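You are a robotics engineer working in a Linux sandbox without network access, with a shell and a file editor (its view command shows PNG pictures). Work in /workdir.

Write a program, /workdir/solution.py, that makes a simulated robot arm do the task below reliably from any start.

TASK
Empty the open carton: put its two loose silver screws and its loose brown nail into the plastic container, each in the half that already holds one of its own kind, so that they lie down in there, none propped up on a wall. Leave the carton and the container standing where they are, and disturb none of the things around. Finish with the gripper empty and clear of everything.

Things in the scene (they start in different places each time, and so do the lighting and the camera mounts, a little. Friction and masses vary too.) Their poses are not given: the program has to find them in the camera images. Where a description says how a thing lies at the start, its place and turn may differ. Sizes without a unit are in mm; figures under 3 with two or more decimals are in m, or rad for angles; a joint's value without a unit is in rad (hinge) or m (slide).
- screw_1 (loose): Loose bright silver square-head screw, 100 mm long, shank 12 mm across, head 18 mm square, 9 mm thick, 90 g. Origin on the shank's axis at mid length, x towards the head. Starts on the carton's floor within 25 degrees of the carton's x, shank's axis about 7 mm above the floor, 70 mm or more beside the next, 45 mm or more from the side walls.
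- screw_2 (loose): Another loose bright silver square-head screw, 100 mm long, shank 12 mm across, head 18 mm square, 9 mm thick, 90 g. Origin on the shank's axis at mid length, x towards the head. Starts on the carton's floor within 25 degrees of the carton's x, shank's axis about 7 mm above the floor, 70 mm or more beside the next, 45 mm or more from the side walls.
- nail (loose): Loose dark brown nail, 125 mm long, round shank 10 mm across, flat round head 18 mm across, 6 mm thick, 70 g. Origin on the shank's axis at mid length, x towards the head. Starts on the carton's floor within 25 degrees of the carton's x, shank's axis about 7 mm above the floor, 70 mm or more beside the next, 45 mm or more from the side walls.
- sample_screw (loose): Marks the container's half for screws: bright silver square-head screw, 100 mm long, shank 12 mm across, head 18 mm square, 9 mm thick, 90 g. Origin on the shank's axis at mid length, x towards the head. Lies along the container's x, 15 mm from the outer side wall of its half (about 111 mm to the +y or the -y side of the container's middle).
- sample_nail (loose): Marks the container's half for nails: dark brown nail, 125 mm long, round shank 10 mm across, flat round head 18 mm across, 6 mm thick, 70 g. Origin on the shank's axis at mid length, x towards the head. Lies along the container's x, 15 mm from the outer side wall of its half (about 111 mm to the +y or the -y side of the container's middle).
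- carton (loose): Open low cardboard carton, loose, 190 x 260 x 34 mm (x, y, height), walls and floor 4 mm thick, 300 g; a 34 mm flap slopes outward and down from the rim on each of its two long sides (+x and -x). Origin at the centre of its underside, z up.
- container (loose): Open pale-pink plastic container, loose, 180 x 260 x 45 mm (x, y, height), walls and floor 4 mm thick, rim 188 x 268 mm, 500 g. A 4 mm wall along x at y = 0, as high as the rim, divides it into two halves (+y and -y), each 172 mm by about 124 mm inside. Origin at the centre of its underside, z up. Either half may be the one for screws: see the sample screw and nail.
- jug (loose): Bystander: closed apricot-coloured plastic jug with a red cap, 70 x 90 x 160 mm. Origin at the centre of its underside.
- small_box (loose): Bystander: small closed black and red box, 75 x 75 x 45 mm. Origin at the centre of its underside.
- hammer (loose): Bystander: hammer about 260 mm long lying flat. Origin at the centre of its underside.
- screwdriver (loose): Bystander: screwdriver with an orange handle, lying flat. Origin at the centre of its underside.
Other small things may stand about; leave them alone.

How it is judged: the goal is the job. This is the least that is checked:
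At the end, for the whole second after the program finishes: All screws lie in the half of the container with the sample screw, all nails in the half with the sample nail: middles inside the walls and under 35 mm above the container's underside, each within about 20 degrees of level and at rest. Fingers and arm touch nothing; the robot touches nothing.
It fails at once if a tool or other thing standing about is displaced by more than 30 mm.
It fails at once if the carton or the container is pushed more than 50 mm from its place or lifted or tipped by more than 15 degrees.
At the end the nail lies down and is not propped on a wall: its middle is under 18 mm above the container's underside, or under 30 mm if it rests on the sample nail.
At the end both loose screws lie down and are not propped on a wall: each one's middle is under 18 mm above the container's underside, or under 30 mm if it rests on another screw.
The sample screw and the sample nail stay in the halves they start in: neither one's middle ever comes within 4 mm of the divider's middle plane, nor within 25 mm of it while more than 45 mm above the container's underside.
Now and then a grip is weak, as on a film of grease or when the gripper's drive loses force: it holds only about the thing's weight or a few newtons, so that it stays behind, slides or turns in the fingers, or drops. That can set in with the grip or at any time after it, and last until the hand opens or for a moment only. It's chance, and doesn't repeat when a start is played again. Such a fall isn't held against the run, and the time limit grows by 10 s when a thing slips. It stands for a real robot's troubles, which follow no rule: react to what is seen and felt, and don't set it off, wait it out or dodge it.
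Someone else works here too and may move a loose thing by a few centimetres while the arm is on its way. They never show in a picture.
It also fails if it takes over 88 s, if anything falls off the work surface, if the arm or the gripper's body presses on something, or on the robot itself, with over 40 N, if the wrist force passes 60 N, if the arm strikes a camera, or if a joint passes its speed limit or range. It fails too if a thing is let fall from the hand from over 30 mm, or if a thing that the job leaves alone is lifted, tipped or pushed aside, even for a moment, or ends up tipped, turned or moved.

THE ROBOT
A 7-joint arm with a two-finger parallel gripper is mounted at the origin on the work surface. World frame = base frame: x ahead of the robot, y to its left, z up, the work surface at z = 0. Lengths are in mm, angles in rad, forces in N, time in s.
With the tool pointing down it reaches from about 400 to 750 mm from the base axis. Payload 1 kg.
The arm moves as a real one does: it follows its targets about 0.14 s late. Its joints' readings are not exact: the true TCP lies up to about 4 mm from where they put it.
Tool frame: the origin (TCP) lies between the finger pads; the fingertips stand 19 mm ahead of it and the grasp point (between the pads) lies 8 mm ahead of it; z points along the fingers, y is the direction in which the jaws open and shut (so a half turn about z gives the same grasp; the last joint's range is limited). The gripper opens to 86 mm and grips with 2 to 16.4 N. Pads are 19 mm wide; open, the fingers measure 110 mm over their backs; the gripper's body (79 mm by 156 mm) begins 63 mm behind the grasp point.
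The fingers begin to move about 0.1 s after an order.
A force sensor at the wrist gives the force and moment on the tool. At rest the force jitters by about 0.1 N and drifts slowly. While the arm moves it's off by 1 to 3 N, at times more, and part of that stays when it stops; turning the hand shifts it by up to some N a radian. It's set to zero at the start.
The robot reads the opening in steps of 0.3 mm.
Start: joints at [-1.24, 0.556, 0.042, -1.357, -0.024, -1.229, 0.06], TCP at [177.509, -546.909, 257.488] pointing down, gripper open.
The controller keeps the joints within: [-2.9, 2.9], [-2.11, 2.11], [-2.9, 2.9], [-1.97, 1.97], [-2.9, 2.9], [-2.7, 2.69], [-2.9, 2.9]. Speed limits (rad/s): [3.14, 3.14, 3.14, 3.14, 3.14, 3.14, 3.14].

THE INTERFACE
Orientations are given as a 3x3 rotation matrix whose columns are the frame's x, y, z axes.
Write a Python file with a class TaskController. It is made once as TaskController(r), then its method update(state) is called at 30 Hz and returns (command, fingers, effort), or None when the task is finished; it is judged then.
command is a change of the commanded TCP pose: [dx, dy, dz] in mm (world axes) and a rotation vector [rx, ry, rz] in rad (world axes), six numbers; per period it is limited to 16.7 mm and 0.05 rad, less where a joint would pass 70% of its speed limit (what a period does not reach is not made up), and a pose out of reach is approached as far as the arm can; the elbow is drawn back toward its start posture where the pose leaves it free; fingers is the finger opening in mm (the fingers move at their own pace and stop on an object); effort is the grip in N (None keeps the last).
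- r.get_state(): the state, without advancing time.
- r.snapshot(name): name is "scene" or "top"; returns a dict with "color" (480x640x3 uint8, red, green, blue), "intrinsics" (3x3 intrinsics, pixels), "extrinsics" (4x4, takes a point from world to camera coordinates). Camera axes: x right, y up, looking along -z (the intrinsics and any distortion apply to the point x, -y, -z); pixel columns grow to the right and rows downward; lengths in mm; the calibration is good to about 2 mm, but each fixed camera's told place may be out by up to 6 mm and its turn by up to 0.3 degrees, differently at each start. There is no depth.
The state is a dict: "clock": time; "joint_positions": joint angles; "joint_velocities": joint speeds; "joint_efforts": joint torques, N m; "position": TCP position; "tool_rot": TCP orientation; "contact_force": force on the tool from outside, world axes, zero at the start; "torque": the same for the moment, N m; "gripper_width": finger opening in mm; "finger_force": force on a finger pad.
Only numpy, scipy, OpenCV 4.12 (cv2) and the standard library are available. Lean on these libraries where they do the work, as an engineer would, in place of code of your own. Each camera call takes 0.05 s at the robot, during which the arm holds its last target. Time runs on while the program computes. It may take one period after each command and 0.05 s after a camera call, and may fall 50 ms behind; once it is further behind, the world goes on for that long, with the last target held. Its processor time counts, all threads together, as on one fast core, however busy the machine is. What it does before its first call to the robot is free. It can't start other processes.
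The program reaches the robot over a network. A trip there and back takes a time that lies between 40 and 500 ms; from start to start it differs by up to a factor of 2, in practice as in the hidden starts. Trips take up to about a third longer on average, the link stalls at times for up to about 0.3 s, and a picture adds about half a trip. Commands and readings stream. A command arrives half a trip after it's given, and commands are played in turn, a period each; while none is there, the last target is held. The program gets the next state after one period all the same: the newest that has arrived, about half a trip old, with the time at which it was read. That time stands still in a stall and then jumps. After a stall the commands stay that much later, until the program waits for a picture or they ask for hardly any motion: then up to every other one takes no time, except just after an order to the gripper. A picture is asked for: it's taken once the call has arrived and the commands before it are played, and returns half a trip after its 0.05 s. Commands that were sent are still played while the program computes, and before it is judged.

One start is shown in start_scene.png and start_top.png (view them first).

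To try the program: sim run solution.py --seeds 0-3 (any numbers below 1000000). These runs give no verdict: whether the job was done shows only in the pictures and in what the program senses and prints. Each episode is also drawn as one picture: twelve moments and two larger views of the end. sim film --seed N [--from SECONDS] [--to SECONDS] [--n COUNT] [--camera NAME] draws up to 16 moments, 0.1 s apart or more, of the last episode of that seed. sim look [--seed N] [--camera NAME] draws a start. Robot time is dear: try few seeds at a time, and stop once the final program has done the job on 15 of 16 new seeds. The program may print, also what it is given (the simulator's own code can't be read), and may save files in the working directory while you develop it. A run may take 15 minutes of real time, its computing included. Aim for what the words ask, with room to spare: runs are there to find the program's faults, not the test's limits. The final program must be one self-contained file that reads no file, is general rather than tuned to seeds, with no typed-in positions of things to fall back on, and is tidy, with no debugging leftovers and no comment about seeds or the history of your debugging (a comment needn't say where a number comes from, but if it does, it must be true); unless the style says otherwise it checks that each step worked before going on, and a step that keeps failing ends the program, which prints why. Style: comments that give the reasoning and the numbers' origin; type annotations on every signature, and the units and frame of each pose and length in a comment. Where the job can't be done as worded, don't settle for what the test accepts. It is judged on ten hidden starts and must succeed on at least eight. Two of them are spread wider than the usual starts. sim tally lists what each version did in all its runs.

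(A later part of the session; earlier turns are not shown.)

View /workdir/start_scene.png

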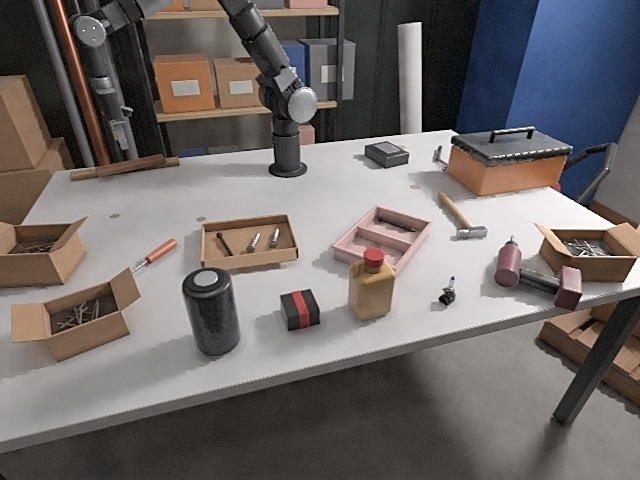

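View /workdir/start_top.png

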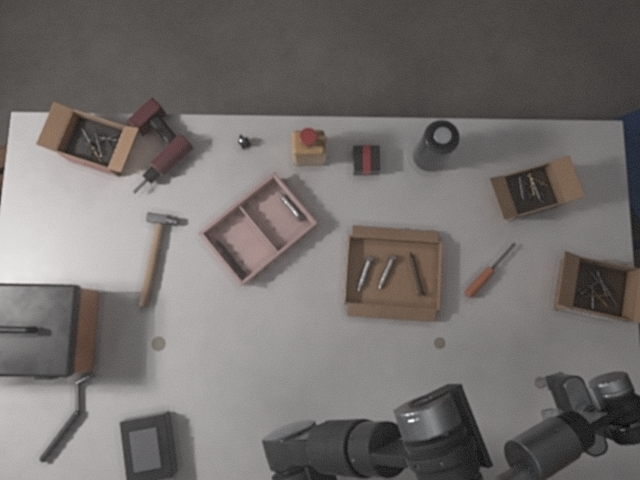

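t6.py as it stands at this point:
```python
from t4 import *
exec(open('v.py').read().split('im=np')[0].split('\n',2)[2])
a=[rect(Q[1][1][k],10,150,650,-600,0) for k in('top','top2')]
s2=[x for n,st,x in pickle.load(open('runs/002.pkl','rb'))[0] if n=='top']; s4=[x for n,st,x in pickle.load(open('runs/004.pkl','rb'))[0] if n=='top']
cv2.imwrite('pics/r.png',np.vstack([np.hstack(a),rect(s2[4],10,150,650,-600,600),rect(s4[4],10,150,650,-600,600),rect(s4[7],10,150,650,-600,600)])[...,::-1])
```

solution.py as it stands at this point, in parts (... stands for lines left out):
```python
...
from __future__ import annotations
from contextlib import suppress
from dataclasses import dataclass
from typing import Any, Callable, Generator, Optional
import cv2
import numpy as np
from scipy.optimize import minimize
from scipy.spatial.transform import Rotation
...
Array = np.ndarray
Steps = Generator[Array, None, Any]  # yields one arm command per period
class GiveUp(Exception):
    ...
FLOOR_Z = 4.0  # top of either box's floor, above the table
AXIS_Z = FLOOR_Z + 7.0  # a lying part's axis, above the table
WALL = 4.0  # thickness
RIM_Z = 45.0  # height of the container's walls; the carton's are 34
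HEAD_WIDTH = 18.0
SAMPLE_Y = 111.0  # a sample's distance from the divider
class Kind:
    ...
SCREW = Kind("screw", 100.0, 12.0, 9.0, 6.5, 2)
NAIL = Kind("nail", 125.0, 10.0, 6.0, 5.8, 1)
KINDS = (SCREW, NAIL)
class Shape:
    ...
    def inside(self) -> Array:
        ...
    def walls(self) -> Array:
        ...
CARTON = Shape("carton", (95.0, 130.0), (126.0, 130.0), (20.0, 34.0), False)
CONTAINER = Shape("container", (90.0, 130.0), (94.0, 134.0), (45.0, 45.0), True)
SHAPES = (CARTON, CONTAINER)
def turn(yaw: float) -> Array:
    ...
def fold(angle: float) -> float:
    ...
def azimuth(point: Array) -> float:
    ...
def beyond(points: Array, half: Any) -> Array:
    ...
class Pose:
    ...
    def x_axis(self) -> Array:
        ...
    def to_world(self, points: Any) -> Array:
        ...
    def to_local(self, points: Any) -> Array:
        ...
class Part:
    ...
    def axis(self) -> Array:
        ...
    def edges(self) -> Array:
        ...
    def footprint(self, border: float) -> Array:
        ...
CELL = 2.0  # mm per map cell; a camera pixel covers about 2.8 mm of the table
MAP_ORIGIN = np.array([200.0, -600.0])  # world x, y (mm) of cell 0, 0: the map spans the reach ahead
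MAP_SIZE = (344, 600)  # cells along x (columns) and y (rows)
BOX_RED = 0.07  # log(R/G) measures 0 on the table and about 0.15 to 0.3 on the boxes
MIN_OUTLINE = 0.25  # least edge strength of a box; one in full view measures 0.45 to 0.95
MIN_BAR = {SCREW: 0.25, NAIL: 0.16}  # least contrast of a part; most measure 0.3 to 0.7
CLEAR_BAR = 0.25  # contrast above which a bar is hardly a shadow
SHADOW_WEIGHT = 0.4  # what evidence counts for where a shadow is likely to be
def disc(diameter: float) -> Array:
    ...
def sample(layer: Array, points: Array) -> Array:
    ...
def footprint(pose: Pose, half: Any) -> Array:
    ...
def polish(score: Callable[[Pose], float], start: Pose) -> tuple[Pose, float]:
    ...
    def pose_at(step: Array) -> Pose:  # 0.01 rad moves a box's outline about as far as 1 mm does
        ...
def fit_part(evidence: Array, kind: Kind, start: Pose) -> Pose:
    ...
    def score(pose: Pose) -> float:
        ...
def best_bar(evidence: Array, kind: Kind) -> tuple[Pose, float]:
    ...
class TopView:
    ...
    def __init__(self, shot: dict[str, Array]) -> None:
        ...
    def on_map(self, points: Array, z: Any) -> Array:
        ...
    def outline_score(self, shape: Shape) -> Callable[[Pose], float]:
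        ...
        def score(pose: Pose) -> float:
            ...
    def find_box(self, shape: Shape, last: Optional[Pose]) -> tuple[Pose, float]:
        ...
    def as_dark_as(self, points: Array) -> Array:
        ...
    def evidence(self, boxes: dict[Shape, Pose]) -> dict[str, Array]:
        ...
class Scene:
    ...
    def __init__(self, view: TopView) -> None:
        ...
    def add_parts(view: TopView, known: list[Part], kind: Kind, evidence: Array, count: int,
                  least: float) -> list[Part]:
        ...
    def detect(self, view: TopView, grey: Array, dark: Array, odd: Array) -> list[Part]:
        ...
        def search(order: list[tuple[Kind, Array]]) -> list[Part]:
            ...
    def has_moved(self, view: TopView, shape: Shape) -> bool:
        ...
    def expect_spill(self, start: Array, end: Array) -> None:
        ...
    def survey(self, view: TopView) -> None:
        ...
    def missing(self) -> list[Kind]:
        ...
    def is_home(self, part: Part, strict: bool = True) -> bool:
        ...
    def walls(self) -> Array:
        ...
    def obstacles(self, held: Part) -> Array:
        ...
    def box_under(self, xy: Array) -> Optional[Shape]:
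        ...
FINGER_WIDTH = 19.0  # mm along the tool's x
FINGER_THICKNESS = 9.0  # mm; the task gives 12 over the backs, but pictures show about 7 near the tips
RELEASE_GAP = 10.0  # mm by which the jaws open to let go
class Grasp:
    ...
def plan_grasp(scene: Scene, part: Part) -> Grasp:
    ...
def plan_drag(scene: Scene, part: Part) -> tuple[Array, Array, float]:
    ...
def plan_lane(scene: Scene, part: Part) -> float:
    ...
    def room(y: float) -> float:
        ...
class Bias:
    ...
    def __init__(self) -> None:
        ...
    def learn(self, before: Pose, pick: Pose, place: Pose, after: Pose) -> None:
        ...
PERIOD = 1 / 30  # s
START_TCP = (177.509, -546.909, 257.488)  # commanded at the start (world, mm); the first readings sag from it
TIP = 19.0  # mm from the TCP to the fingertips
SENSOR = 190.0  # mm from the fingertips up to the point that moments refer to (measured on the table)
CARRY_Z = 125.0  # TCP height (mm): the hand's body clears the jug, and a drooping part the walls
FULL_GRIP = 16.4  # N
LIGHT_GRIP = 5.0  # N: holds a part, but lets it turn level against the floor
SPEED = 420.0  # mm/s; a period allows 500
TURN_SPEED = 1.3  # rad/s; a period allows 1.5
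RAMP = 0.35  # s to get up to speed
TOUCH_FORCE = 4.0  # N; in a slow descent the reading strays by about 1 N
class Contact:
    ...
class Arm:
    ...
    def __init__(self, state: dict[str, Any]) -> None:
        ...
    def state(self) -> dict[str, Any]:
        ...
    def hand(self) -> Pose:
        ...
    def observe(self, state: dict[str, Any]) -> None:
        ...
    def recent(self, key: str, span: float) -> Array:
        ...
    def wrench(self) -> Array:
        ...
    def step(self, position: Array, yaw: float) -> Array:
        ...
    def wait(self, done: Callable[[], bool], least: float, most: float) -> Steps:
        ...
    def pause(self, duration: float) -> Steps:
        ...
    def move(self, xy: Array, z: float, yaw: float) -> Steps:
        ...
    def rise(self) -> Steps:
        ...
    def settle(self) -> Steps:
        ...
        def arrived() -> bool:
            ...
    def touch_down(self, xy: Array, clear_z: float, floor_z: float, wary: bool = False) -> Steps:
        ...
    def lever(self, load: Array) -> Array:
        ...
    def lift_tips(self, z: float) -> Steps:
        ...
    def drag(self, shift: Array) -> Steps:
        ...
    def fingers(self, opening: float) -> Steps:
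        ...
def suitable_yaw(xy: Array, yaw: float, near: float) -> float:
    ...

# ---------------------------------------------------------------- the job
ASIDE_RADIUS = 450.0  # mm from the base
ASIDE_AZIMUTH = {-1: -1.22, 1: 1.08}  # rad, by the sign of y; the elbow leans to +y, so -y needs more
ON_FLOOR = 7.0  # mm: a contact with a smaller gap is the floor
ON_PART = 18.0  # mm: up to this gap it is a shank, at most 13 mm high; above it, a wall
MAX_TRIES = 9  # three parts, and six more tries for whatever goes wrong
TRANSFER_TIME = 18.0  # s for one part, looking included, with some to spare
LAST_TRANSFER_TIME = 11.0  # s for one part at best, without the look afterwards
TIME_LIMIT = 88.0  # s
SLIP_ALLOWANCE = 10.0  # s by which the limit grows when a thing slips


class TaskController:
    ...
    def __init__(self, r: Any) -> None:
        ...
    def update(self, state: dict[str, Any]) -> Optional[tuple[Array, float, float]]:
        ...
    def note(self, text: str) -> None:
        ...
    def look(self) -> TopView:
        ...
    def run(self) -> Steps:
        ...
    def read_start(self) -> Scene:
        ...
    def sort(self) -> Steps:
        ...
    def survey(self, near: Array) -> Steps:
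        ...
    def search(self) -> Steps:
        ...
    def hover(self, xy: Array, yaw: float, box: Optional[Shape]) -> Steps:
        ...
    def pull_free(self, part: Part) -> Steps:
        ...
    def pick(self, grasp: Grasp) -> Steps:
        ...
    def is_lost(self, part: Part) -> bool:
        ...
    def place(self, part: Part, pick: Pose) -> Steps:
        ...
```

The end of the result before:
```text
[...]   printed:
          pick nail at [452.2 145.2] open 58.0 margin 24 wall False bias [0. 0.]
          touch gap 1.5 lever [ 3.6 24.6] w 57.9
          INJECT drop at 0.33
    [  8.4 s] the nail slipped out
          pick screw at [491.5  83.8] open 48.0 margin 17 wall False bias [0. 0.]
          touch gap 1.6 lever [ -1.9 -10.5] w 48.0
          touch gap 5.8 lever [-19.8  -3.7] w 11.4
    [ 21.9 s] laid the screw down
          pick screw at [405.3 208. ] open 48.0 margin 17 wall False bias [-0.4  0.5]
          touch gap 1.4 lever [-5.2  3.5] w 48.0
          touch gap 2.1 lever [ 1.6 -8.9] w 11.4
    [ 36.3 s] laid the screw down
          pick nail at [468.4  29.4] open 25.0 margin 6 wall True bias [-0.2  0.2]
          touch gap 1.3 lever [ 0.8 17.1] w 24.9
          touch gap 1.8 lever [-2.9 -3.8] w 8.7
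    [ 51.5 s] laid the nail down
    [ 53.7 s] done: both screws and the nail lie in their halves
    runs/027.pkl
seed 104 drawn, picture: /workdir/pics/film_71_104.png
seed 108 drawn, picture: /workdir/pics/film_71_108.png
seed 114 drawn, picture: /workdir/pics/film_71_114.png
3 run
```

```bash
cd /workdir; sed -i 's/^TRANSFER_TIME = 18.0 /TRANSFER_TIME = 20.0 /' solution.py; python3 -m pyflakes solution.py 2>/dev/null; awk 'length>120' solution.py; sim run solution.py --seeds 300-307 | tee f1.txt; cat > ends.py <<'E'
import sys,re,cv2,numpy as np
ims=[]
for k,p in re.findall(r'seed (\d+) drawn, picture: (\S+)',open(sys.argv[1]).read()):
    im=cv2.imread(p)[675:]; a=cv2.resize(im[150:345,140:480],None,fx=1.5,fy=1.5,interpolation=cv2.INTER_CUBIC); b=cv2.resize(im[150:280,735:1035],None,fx=1.6,fy=2.25,interpolation=cv2.INTER_CUBIC)
    x=np.hstack([a[:292],b[:292]]); cv2.putText(x,k,(5,20),0,.7,(0,0,255),2); ims.append(x)
cv2.imwrite('pics/r.png',np.vstack([np.hstack(ims[i:i+2]) for i in range(0,len(ims),2)]))
E
python3 ends.py f1.txt
```

View /workdir/pics/r.png

```text
seed 300: ran (46.77 s, 0.49 s of it while the program computed)
  peaks (forces smoothed over 0.04 s; joint_speed as a share of its limit): {'wrist_N': 13.53, 'joint_speed': 0.44}
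  printed:
    [ 12.9 s] laid the screw down
    [ 28.2 s] laid the screw down
    [ 43.0 s] laid the nail down
    [ 45.1 s] done: both screws and the nail lie in their halves
seed 301: ran (65.02 s, 0.59 s of it while the program computed)
  peaks (forces smoothed over 0.04 s; joint_speed as a share of its limit): {'wrist_N': 13.75, 'joint_speed': 0.48}
  printed:
    [ 13.3 s] laid the nail down
    [ 29.8 s] laid the nail down
    [ 45.8 s] laid the screw down
    [ 61.5 s] laid the screw down
    [ 63.4 s] done: both screws and the nail lie in their halves
seed 302: ran (58.39 s, 0.59 s of it while the program computed)
  peaks (forces smoothed over 0.04 s; joint_speed as a share of its limit): {'wrist_N': 12.66, 'joint_speed': 0.48}
  printed:
    [ 12.0 s] laid the screw down
    [ 28.1 s] laid the screw down
    [ 40.0 s] the nail slipped out
    [ 54.5 s] laid the nail down
    [ 56.8 s] done: both screws and the nail lie in their halves
seed 303: ran (47.99 s, 0.5 s of it while the program computed)
  peaks (forces smoothed over 0.04 s; joint_speed as a share of its limit): {'wrist_N': 15.42, 'joint_speed': 0.41}
  printed:
    [ 12.7 s] laid the screw down
    [ 27.9 s] laid the screw down
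    [ 44.4 s] laid the nail down
    [ 46.4 s] done: both screws and the nail lie in their halves
seed 304: ran (47.28 s, 0.47 s of it while the program computed)
  peaks (forces smoothed over 0.04 s; joint_speed as a share of its limit): {'wrist_N': 15.1, 'joint_speed': 0.32}
  printed:
    [ 12.9 s] laid the nail down
    [ 28.1 s] laid the screw down
    [ 43.7 s] laid the screw down
    [ 45.6 s] done: both screws and the nail lie in their halves
seed 305: ran (48.87 s, 0.48 s of it while the program computed)
  peaks (forces smoothed over 0.04 s; joint_speed as a share of its limit): {'wrist_N': 13.73, 'joint_speed': 0.6}
  printed:
    [ 12.8 s] laid the nail down
    [ 29.6 s] laid the screw down
    [ 45.3 s] laid the screw down
    [ 47.2 s] done: both screws and the nail lie in their halves
seed 306: ran (47.79 s, 0.52 s of it while the program computed)
  peaks (forces smoothed over 0.04 s; joint_speed as a share of its limit): {'wrist_N': 15.4, 'joint_speed': 0.61}
  printed:
    [ 12.9 s] laid the screw down
    [ 28.6 s] laid the screw down
    [ 43.9 s] laid the nail down
    [ 46.1 s] done: both screws and the nail lie in their halves
seed 307: ran (47.31 s, 0.46 s of it while the program computed)
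  peaks (forces smoothed over 0.04 s; joint_speed as a share of its limit): {'wrist_N': 12.37, 'joint_speed': 0.39}
  printed:
    [ 13.1 s] laid the screw down
    [ 28.4 s] laid the screw down
    [ 43.6 s] laid the nail down
    [ 45.7 s] done: both screws and the nail lie in their halves
seed 300 drawn, picture: /workdir/pics/film_79_300.png
seed 301 drawn, picture: /workdir/pics/film_79_301.png
seed 302 drawn, picture: /workdir/pics/film_79_302.png
seed 303 drawn, picture: /workdir/pics/film_79_303.png
seed 304 drawn, picture: /workdir/pics/film_79_304.png
seed 305 drawn, picture: /workdir/pics/film_79_305.png
seed 306 drawn, picture: /workdir/pics/film_79_306.png
seed 307 drawn, picture: /workdir/pics/film_79_307.png
8 run
```

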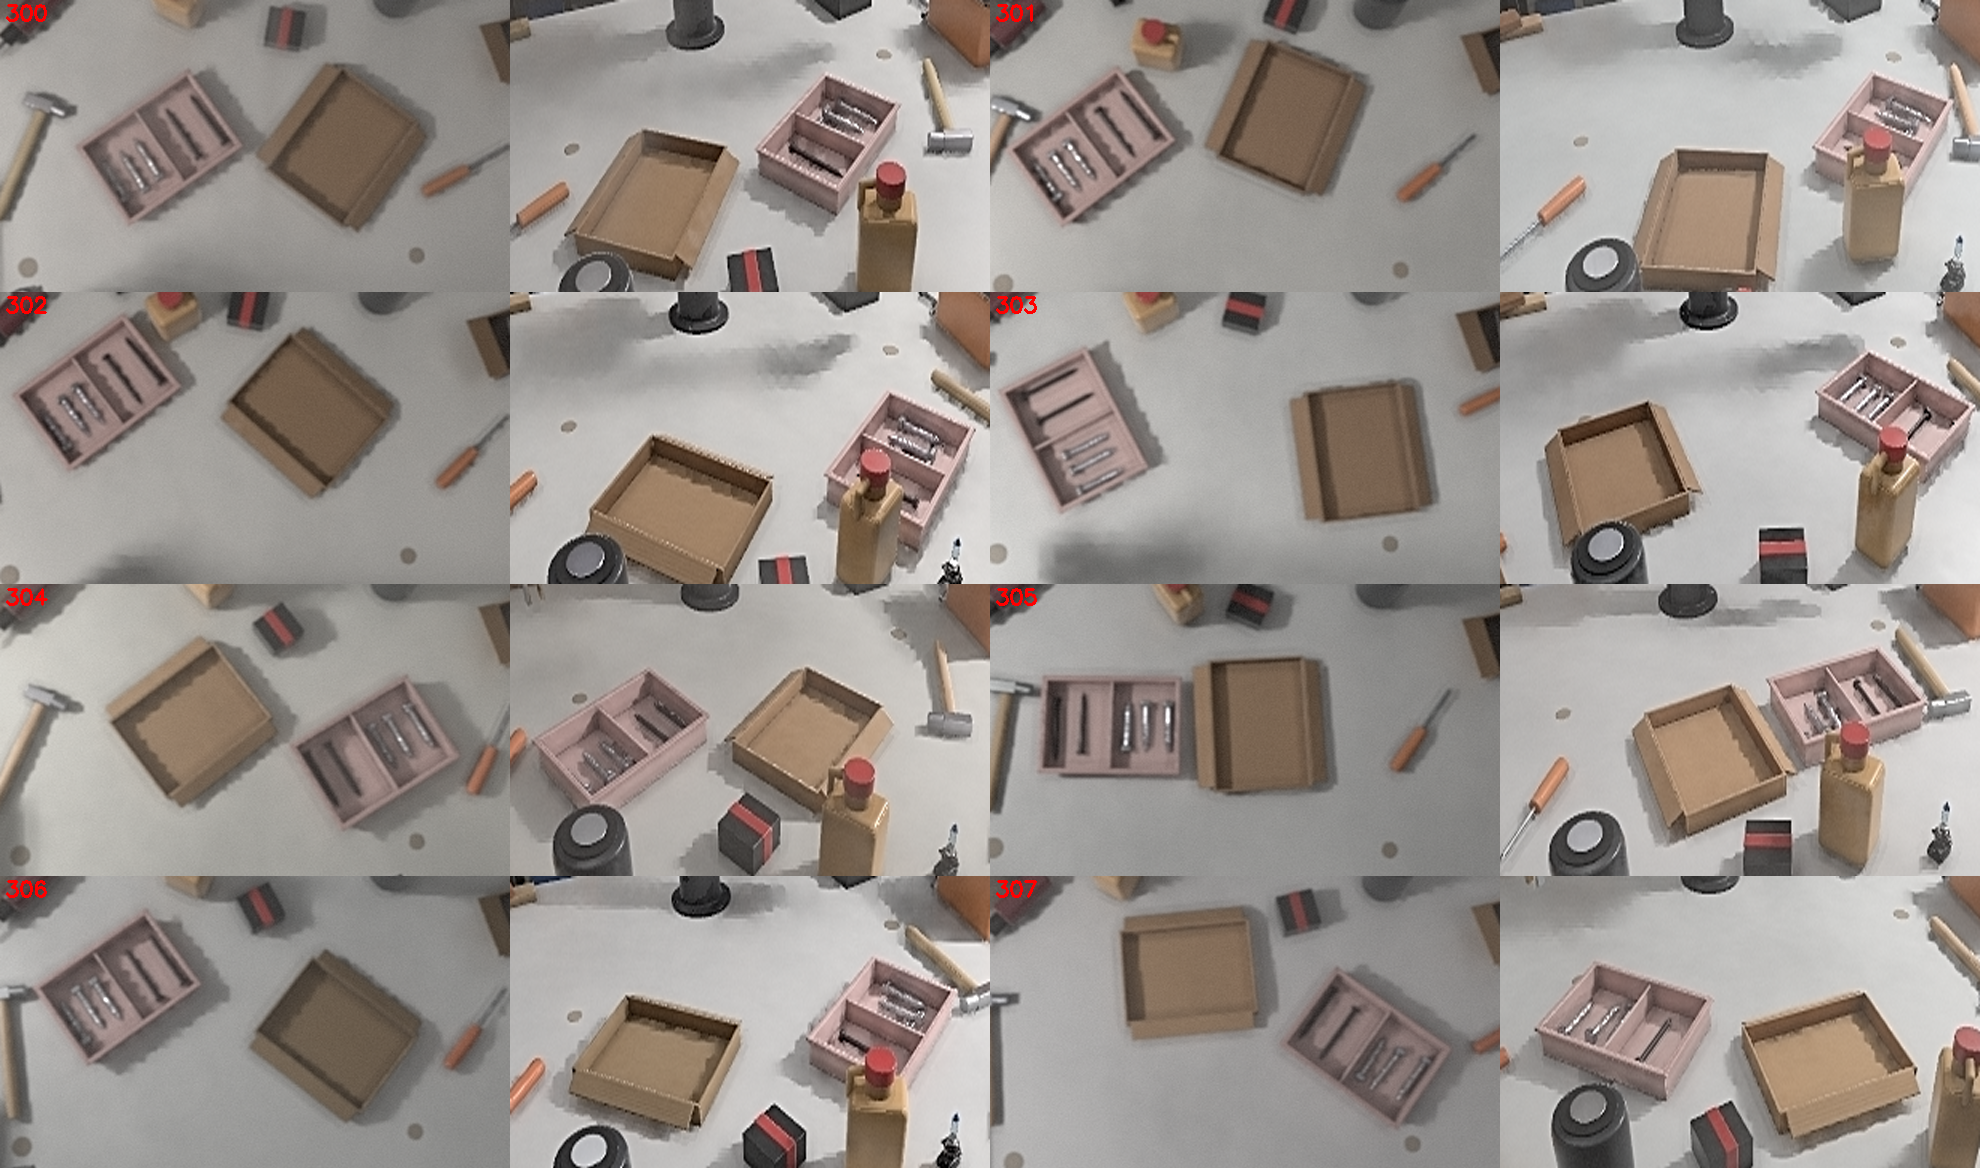

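```bash
cd /workdir && sim run solution.py --seeds 308-315 | tee f2.txt; python3 ends.py f2.txt
```

```text
seed 308: ran (47.93 s, 0.49 s of it while the program computed)
  peaks (forces smoothed over 0.04 s; joint_speed as a share of its limit): {'wrist_N': 15.18, 'joint_speed': 0.42}
  printed:
    [ 12.3 s] laid the screw down
    [ 28.0 s] laid the nail down
    [ 44.1 s] laid the screw down
    [ 46.3 s] done: both screws and the nail lie in their halves
seed 309: ran (48.74 s, 0.48 s of it while the program computed)
  peaks (forces smoothed over 0.04 s; joint_speed as a share of its limit): {'wrist_N': 13.96, 'joint_speed': 0.27}
  printed:
    [ 13.6 s] laid the nail down
    [ 28.6 s] laid the screw down
    [ 44.6 s] laid the screw down
    [ 47.0 s] done: both screws and the nail lie in their halves
seed 310: ran (53.48 s, 0.57 s of it while the program computed)
  peaks (forces smoothed over 0.04 s; joint_speed as a share of its limit): {'wrist_N': 15.83, 'joint_speed': 0.57}
  printed:
    [ 12.7 s] laid the nail down
    [ 27.3 s] laid the screw down
    [ 36.3 s] the screw slipped out
    [ 49.7 s] laid the screw down
    [ 51.9 s] done: both screws and the nail lie in their halves
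seed 311: ran (43.33 s, 0.48 s of it while the program computed)
  peaks (forces smoothed over 0.04 s; joint_speed as a share of its limit): {'wrist_N': 11.95, 'joint_speed': 0.27}
  printed:
    [ 11.6 s] laid the nail down
    [ 25.2 s] laid the screw down
    [ 39.4 s] laid the screw down
    [ 41.8 s] done: both screws and the nail lie in their halves
seed 312: ran (45.99 s, 0.49 s of it while the program computed)
  peaks (forces smoothed over 0.04 s; joint_speed as a share of its limit): {'wrist_N': 15.31, 'joint_speed': 0.48}
  printed:
    [ 12.8 s] laid the screw down
    [ 27.0 s] laid the screw down
    [ 42.4 s] laid the nail down
    [ 44.3 s] done: both screws and the nail lie in their halves
seed 313: ran (46.03 s, 0.48 s of it while the program computed)
  peaks (forces smoothed over 0.04 s; joint_speed as a share of its limit): {'wrist_N': 15.86, 'joint_speed': 0.6}
  printed:
    [ 12.9 s] laid the screw down
    [ 27.7 s] laid the screw down
    [ 42.2 s] laid the nail down
    [ 44.4 s] done: both screws and the nail lie in their halves
seed 314: ran (45.43 s, 0.46 s of it while the program computed)
  peaks (forces smoothed over 0.04 s; joint_speed as a share of its limit): {'wrist_N': 13.26, 'joint_speed': 0.53}
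  printed:
    [ 12.3 s] laid the screw down
    [ 28.0 s] laid the nail down
    [ 42.2 s] laid the screw down
    [ 43.9 s] done: both screws and the nail lie in their halves
seed 315: ran (44.39 s, 0.45 s of it while the program computed)
  peaks (forces smoothed over 0.04 s; joint_speed as a share of its limit): {'wrist_N': 15.4, 'joint_speed': 0.28}
  printed:
    [ 12.8 s] laid the screw down
    [ 27.0 s] laid the screw down
    [ 41.1 s] laid the nail down
    [ 42.8 s] done: both screws and the nail lie in their halves
seed 308 drawn, picture: /workdir/pics/film_87_308.png
seed 309 drawn, picture: /workdir/pics/film_87_309.png
seed 310 drawn, picture: /workdir/pics/film_87_310.png
seed 311 drawn, picture: /workdir/pics/film_87_311.png
seed 312 drawn, picture: /workdir/pics/film_87_312.png
seed 313 drawn, picture: /workdir/pics/film_87_313.png
seed 314 drawn, picture: /workdir/pics/film_87_314.png
seed 315 drawn, picture: /workdir/pics/film_87_315.png
8 run
```

View /workdir/pics/r.png

```bash
cd /workdir && sim tally | tail -60; cat f1.txt | head -80
```

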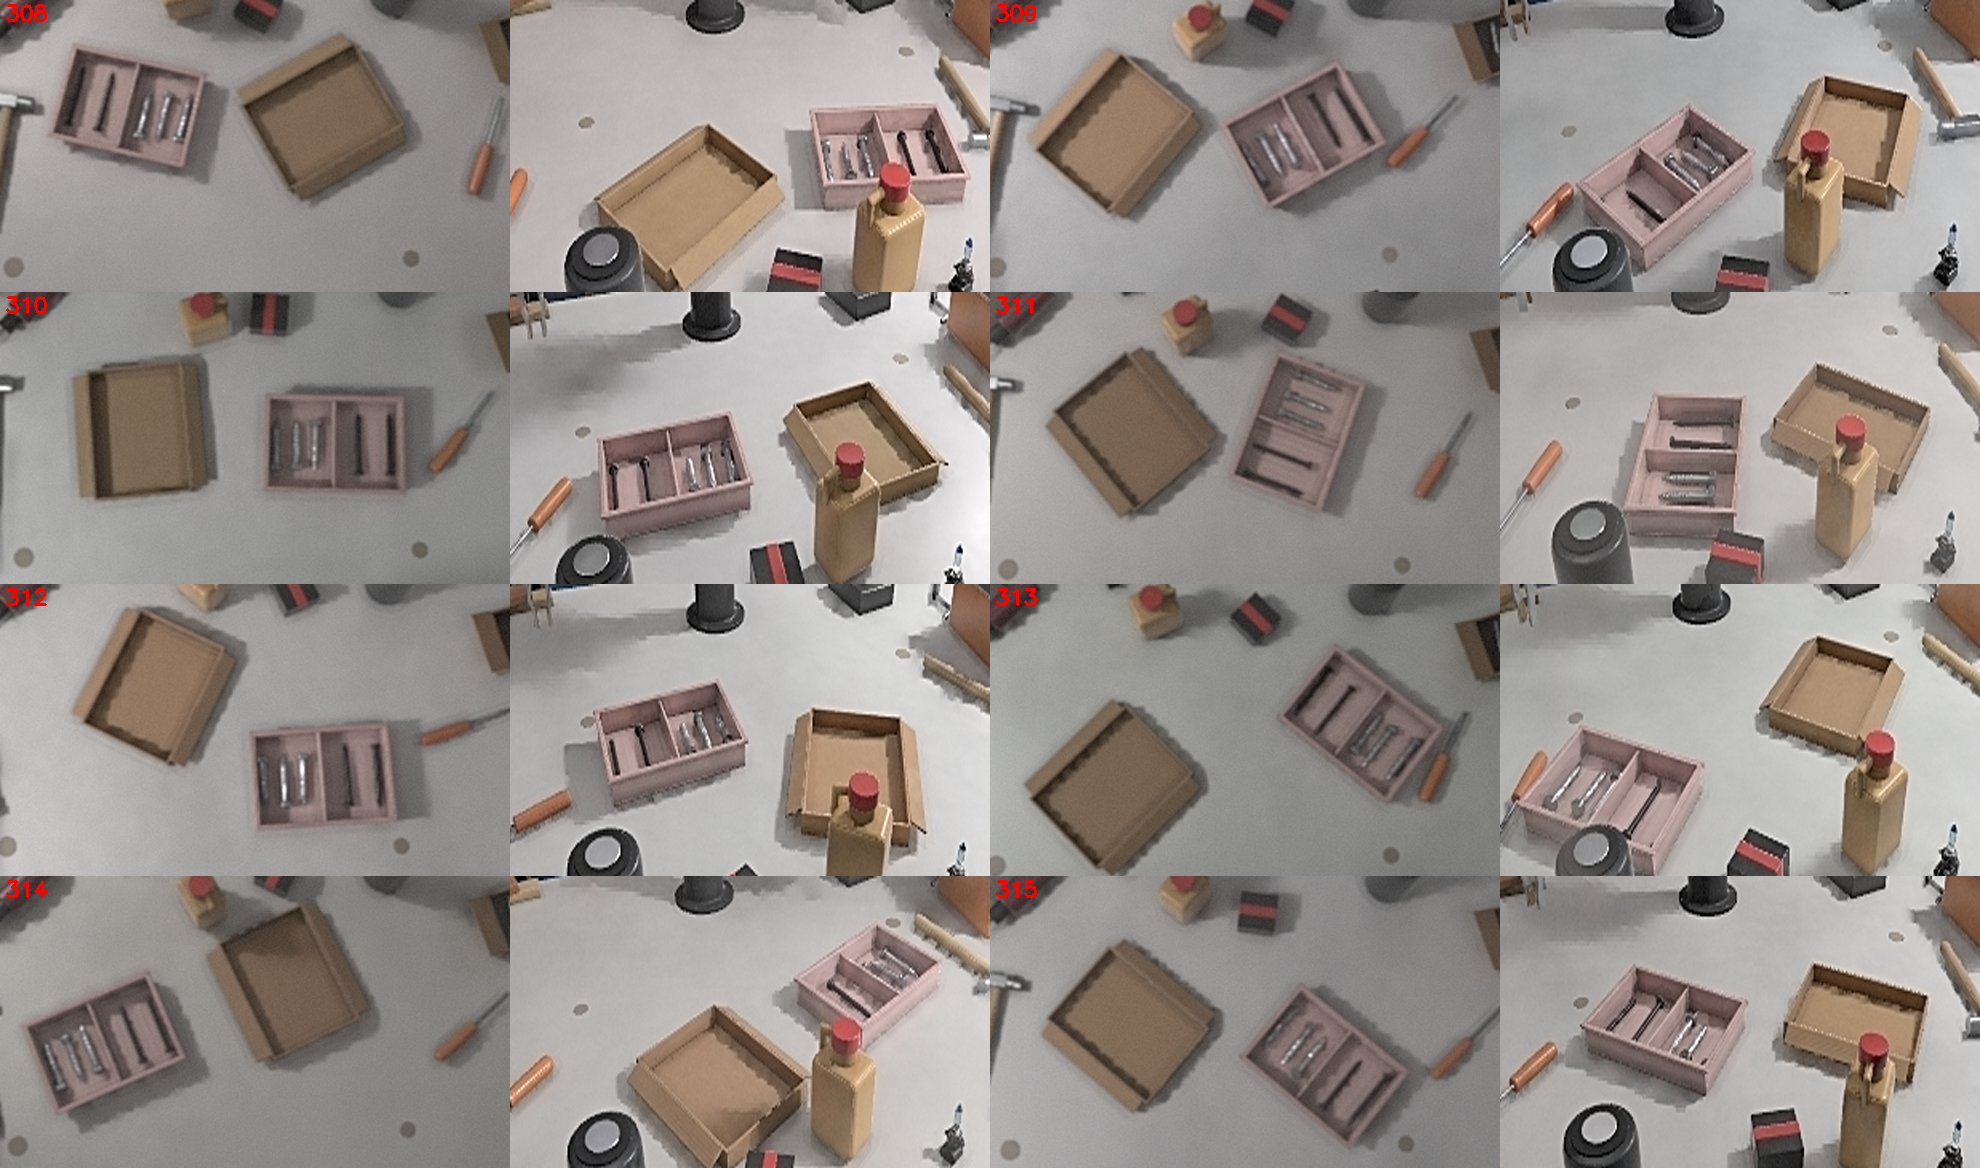

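```text
versions 1-1: 8 runs
version 2, exp1.py: 1 runs, on seeds 2; peak wrist force 33 N, highest fall 0 mm, largest shift of a thing to be left alone 0 mm
version 3, dev.py: 1 runs, on seeds 0; peak wrist force 14 N, highest fall 66 mm, largest shift of a thing to be left alone 0 mm
version 4, dev.py: 4 runs, on seeds 1-4; peak wrist force 20 N, highest fall 2 mm, largest shift of a thing to be left alone 2 mm
version 5, probe.py: 32 runs, on seeds 100-131; peak wrist force 2 N, highest fall 0 mm, largest shift of a thing to be left alone 0 mm
version 6, exp2.py: 1 runs, on seeds 113; peak wrist force 2 N, highest fall 0 mm, largest shift of a thing to be left alone 0 mm
version 7, dev.py: 4 runs, on seeds 101,111,115,123; peak wrist force 19 N, highest fall 0 mm, largest shift of a thing to be left alone 6 mm
version 8, devi.py: 4 runs, on seeds 103,108,114,118; peak wrist force 31 N, highest fall 82 mm, largest shift of a thing to be left alone 17 mm
version 9, devi.py: 4 runs, on seeds 104,114,127,129; peak wrist force 17 N, highest fall 67 mm, largest shift of a thing to be left alone 8 mm
version 10, devi.py: 3 runs, on seeds 105,112,126; peak wrist force 20 N, highest fall 9 mm, largest shift of a thing to be left alone 12 mm
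version 11, dev.py: 6 runs, on seeds 200-205; peak wrist force 17 N, highest fall 0 mm, largest shift of a thing to be left alone 1 mm
version 12, devi.py: 3 runs, on seeds 104,108,114; peak wrist force 18 N, highest fall 53 mm, largest shift of a thing to be left alone 2 mm
version 13, solution.py as it stands: 16 runs, on seeds 300-315; peak wrist force 16 N, highest fall 0 mm, largest shift of a thing to be left alone 2 mm
seed 300: ran (46.77 s, 0.49 s of it while the program computed)
  peaks (forces smoothed over 0.04 s; joint_speed as a share of its limit): {'wrist_N': 13.53, 'joint_speed': 0.44}
  printed:
    [ 12.9 s] laid the screw down
    [ 28.2 s] laid the screw down
    [ 43.0 s] laid the nail down
    [ 45.1 s] done: both screws and the nail lie in their halves
seed 301: ran (65.02 s, 0.59 s of it while the program computed)
  peaks (forces smoothed over 0.04 s; joint_speed as a share of its limit): {'wrist_N': 13.75, 'joint_speed': 0.48}
  printed:
    [ 13.3 s] laid the nail down
    [ 29.8 s] laid the nail down
    [ 45.8 s] laid the screw down
    [ 61.5 s] laid the screw down
    [ 63.4 s] done: both screws and the nail lie in their halves
seed 302: ran (58.39 s, 0.59 s of it while the program computed)
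  peaks (forces smoothed over 0.04 s; joint_speed as a share of its limit): {'wrist_N': 12.66, 'joint_speed': 0.48}
  printed:
    [ 12.0 s] laid the screw down
    [ 28.1 s] laid the screw down
    [ 40.0 s] the nail slipped out
    [ 54.5 s] laid the nail down
    [ 56.8 s] done: both screws and the nail lie in their halves
seed 303: ran (47.99 s, 0.5 s of it while the program computed)
  peaks (forces smoothed over 0.04 s; joint_speed as a share of its limit): {'wrist_N': 15.42, 'joint_speed': 0.41}
  printed:
    [ 12.7 s] laid the screw down
    [ 27.9 s] laid the screw down
    [ 44.4 s] laid the nail down
    [ 46.4 s] done: both screws and the nail lie in their halves
seed 304: ran (47.28 s, 0.47 s of it while the program computed)
  peaks (forces smoothed over 0.04 s; joint_speed as a share of its limit): {'wrist_N': 15.1, 'joint_speed': 0.32}
  printed:
    [ 12.9 s] laid the nail down
    [ 28.1 s] laid the screw down
    [ 43.7 s] laid the screw down
    [ 45.6 s] done: both screws and the nail lie in their halves
seed 305: ran (48.87 s, 0.48 s of it while the program computed)
  peaks (forces smoothed over 0.04 s; joint_speed as a share of its limit): {'wrist_N': 13.73, 'joint_speed': 0.6}
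  printed:
    [ 12.8 s] laid the nail down
    [ 29.6 s] laid the screw down
    [ 45.3 s] laid the screw down
    [ 47.2 s] done: both screws and the nail lie in their halves
seed 306: ran (47.79 s, 0.52 s of it while the program computed)
  peaks (forces smoothed over 0.04 s; joint_speed as a share of its limit): {'wrist_N': 15.4, 'joint_speed': 0.61}
  printed:
    [ 12.9 s] laid the screw down
    [ 28.6 s] laid the screw down
    [ 43.9 s] laid the nail down
    [ 46.1 s] done: both screws and the nail lie in their halves
seed 307: ran (47.31 s, 0.46 s of it while the program computed)
  peaks (forces smoothed over 0.04 s; joint_speed as a share of its limit): {'wrist_N': 12.37, 'joint_speed': 0.39}
  printed:
    [ 13.1 s] laid the screw down
    [ 28.4 s] laid the screw down
    [ 43.6 s] laid the nail down
    [ 45.7 s] done: both screws and the nail lie in their halves
seed 300 drawn, picture: /workdir/pics/film_79_300.png
seed 301 drawn, picture: /workdir/pics/film_79_301.png
seed 302 drawn, picture: /workdir/pics/film_79_302.png
seed 303 drawn, picture: /workdir/pics/film_79_303.png
seed 304 drawn, picture: /workdir/pics/film_79_304.png
seed 305 drawn, picture: /workdir/pics/film_79_305.png
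seed 306 drawn, picture: /workdir/pics/film_79_306.png
seed 307 drawn, picture: /workdir/pics/film_79_307.png
8 run
```

```bash
cd /workdir && wc -l solution.py && grep -nE "^(import|from) |open\(|seed|pickle|imwrite|print\(" solution.py; sed -n 1,110p solution.py; python3 - <<'E'
import ast
t=ast.parse(open('/workdir/solution.py').read())
bad=[n.name for n in ast.walk(t) if isinstance(n,ast.FunctionDef) and (n.returns is None or any(a.annotation is None and a.arg not in('self','cls') for a in n.args.args+n.args.kwonlyargs))]
print('unannotated:',bad)
E
```

```text
985 solution.py
10:from __future__ import annotations
12:from contextlib import suppress
13:from dataclasses import dataclass
14:from typing import Any, Callable, Generator, Optional
16:import cv2
17:import numpy as np
18:from scipy.optimize import minimize
19:from scipy.spatial.transform import Rotation
147:    def footprint(self, border: float) -> Array:
149:        return footprint(self.pose, (self.kind.length / 2 + border, self.kind.shank / 2 + border))
175:def footprint(pose: Pose, half: Any) -> Array:
324:        on_boxes = sum(footprint(pose, shape.outline) for shape, pose in boxes.items()) > 0
358:        floor = footprint(carton, CARTON.base)
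359:        by_walls = np.maximum(footprint(carton, CARTON.inside - 20.0), SHADOW_WEIGHT)
365:        rest = 1 - np.max([part.footprint(16.0) for part in self.parts], axis=0)
378:                rest *= 1 - part.footprint(4.0)
381:                    rest *= np.maximum(1 - part.footprint(16.0), SHADOW_WEIGHT)
421:        self.spill = np.maximum(self.spill, footprint(way, (np.linalg.norm(end - start) / 2 + 150.0, 200.0)))
431:        searched = np.max([self.spill] + [footprint(pose, shape.outline) for shape, pose in self.boxes.items()], axis=0)
439:                background = np.where(footprint(now, shape.outline) > 0, moved, np.maximum(
440:                    background, moved * footprint(now, np.add(shape.outline, 30.0))))
786:        print(f"[{self.arm.state['clock']:5.1f} s] {text}")
"""Sort two screws and a nail from a carton into the halves of a divided container.

The arm steps aside, the top camera finds both boxes and the parts, one misplaced part is
carried over, and so on until a picture shows all of them lying where they belong. A missed
grasp, a dropped part and a thing that someone moved all show in the next picture.

Units: mm, rad, N, s. "World" is the robot's base frame. Poses found in pictures are in the world
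as the camera sees it, which is off by some mm; TaskController.bias takes them to the arm's.
"""
from __future__ import annotations

from contextlib import suppress
from dataclasses import dataclass
from typing import Any, Callable, Generator, Optional

import cv2
import numpy as np
from scipy.optimize import minimize
from scipy.spatial.transform import Rotation

cv2.setNumThreads(1)  # all threads count as processor time, so more of them gain nothing

Array = np.ndarray
Steps = Generator[Array, None, Any]  # yields one arm command per period


class GiveUp(Exception):
    """The job cannot go on; the message says why."""


# ---------------------------------------------------------------- the things (mm, from the task)
FLOOR_Z = 4.0  # top of either box's floor, above the table
AXIS_Z = FLOOR_Z + 7.0  # a lying part's axis, above the table
WALL = 4.0  # thickness
RIM_Z = 45.0  # height of the container's walls; the carton's are 34
HEAD_WIDTH = 18.0
SAMPLE_Y = 111.0  # a sample's distance from the divider


@dataclass(frozen=True)
class Kind:
    """A kind of part; lengths in mm."""

    name: str
    length: float
    shank: float  # diameter
    head: float  # thickness
    balance: float  # centre of mass, from mid length towards the head (worked out from the volumes)
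    loose: int  # how many start in the carton


SCREW = Kind("screw", 100.0, 12.0, 9.0, 6.5, 2)
NAIL = Kind("nail", 125.0, 10.0, 6.0, 5.8, 1)
KINDS = (SCREW, NAIL)


@dataclass(frozen=True)
class Shape:
    """A box; half sizes (x, y) in its own frame and heights above the table, in mm."""

    name: str
    base: tuple[float, float]  # outside of the walls
    outline: tuple[float, float]  # widest extent: the flaps' edges or the rim
    outline_z: tuple[float, float]  # height of that on the x sides and on the y sides
    divided: bool

    @property
    def inside(self) -> Array:
        """Half sizes of the floor (mm)."""
        return np.array(self.base) - WALL

    def walls(self) -> Array:
        """Points (own frame, mm) that cover the walls, flaps, rim and divider."""
        axes = [np.r_[-half, np.arange(-half + 1, half, 3.0), -inner, inner, -WALL / 2, WALL / 2, half]
                for half, inner in zip(self.outline, self.inside)]
        points = np.dstack(np.meshgrid(*axes)).reshape(-1, 2)
        on_divider = self.divided & (np.abs(points[:, 1]) <= WALL / 2)
        return points[np.any(np.abs(points) >= self.inside, axis=1) | on_divider]


# The flaps' reach is fitted to pictures; the height of their edges follows from their 34 mm length.
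CARTON = Shape("carton", (95.0, 130.0), (126.0, 130.0), (20.0, 34.0), False)
CONTAINER = Shape("container", (90.0, 130.0), (94.0, 134.0), (45.0, 45.0), True)
SHAPES = (CARTON, CONTAINER)


def turn(yaw: float) -> Array:
    """2x2 rotation by yaw (rad)."""
    c, s = np.cos(yaw), np.sin(yaw)
    return np.array([[c, -s], [s, c]])


def fold(angle: float) -> float:
    """The angle (rad) brought within a quarter turn of zero by half turns."""
    return (angle + np.pi / 2) % np.pi - np.pi / 2


def azimuth(point: Array) -> float:
    """Direction (rad) of a world point, seen from the robot's base."""
    return float(np.arctan2(point[1], point[0]))


def beyond(points: Array, half: Any) -> Array:
    """Distance (mm) of points from a centred rectangle with these half sizes; negative inside."""
    excess = np.abs(points) - half
    return np.linalg.norm(np.maximum(excess, 0), axis=-1) + np.minimum(excess.max(axis=-1), 0)


@dataclass(frozen=True, eq=False)
class Pose:
unannotated: []
```

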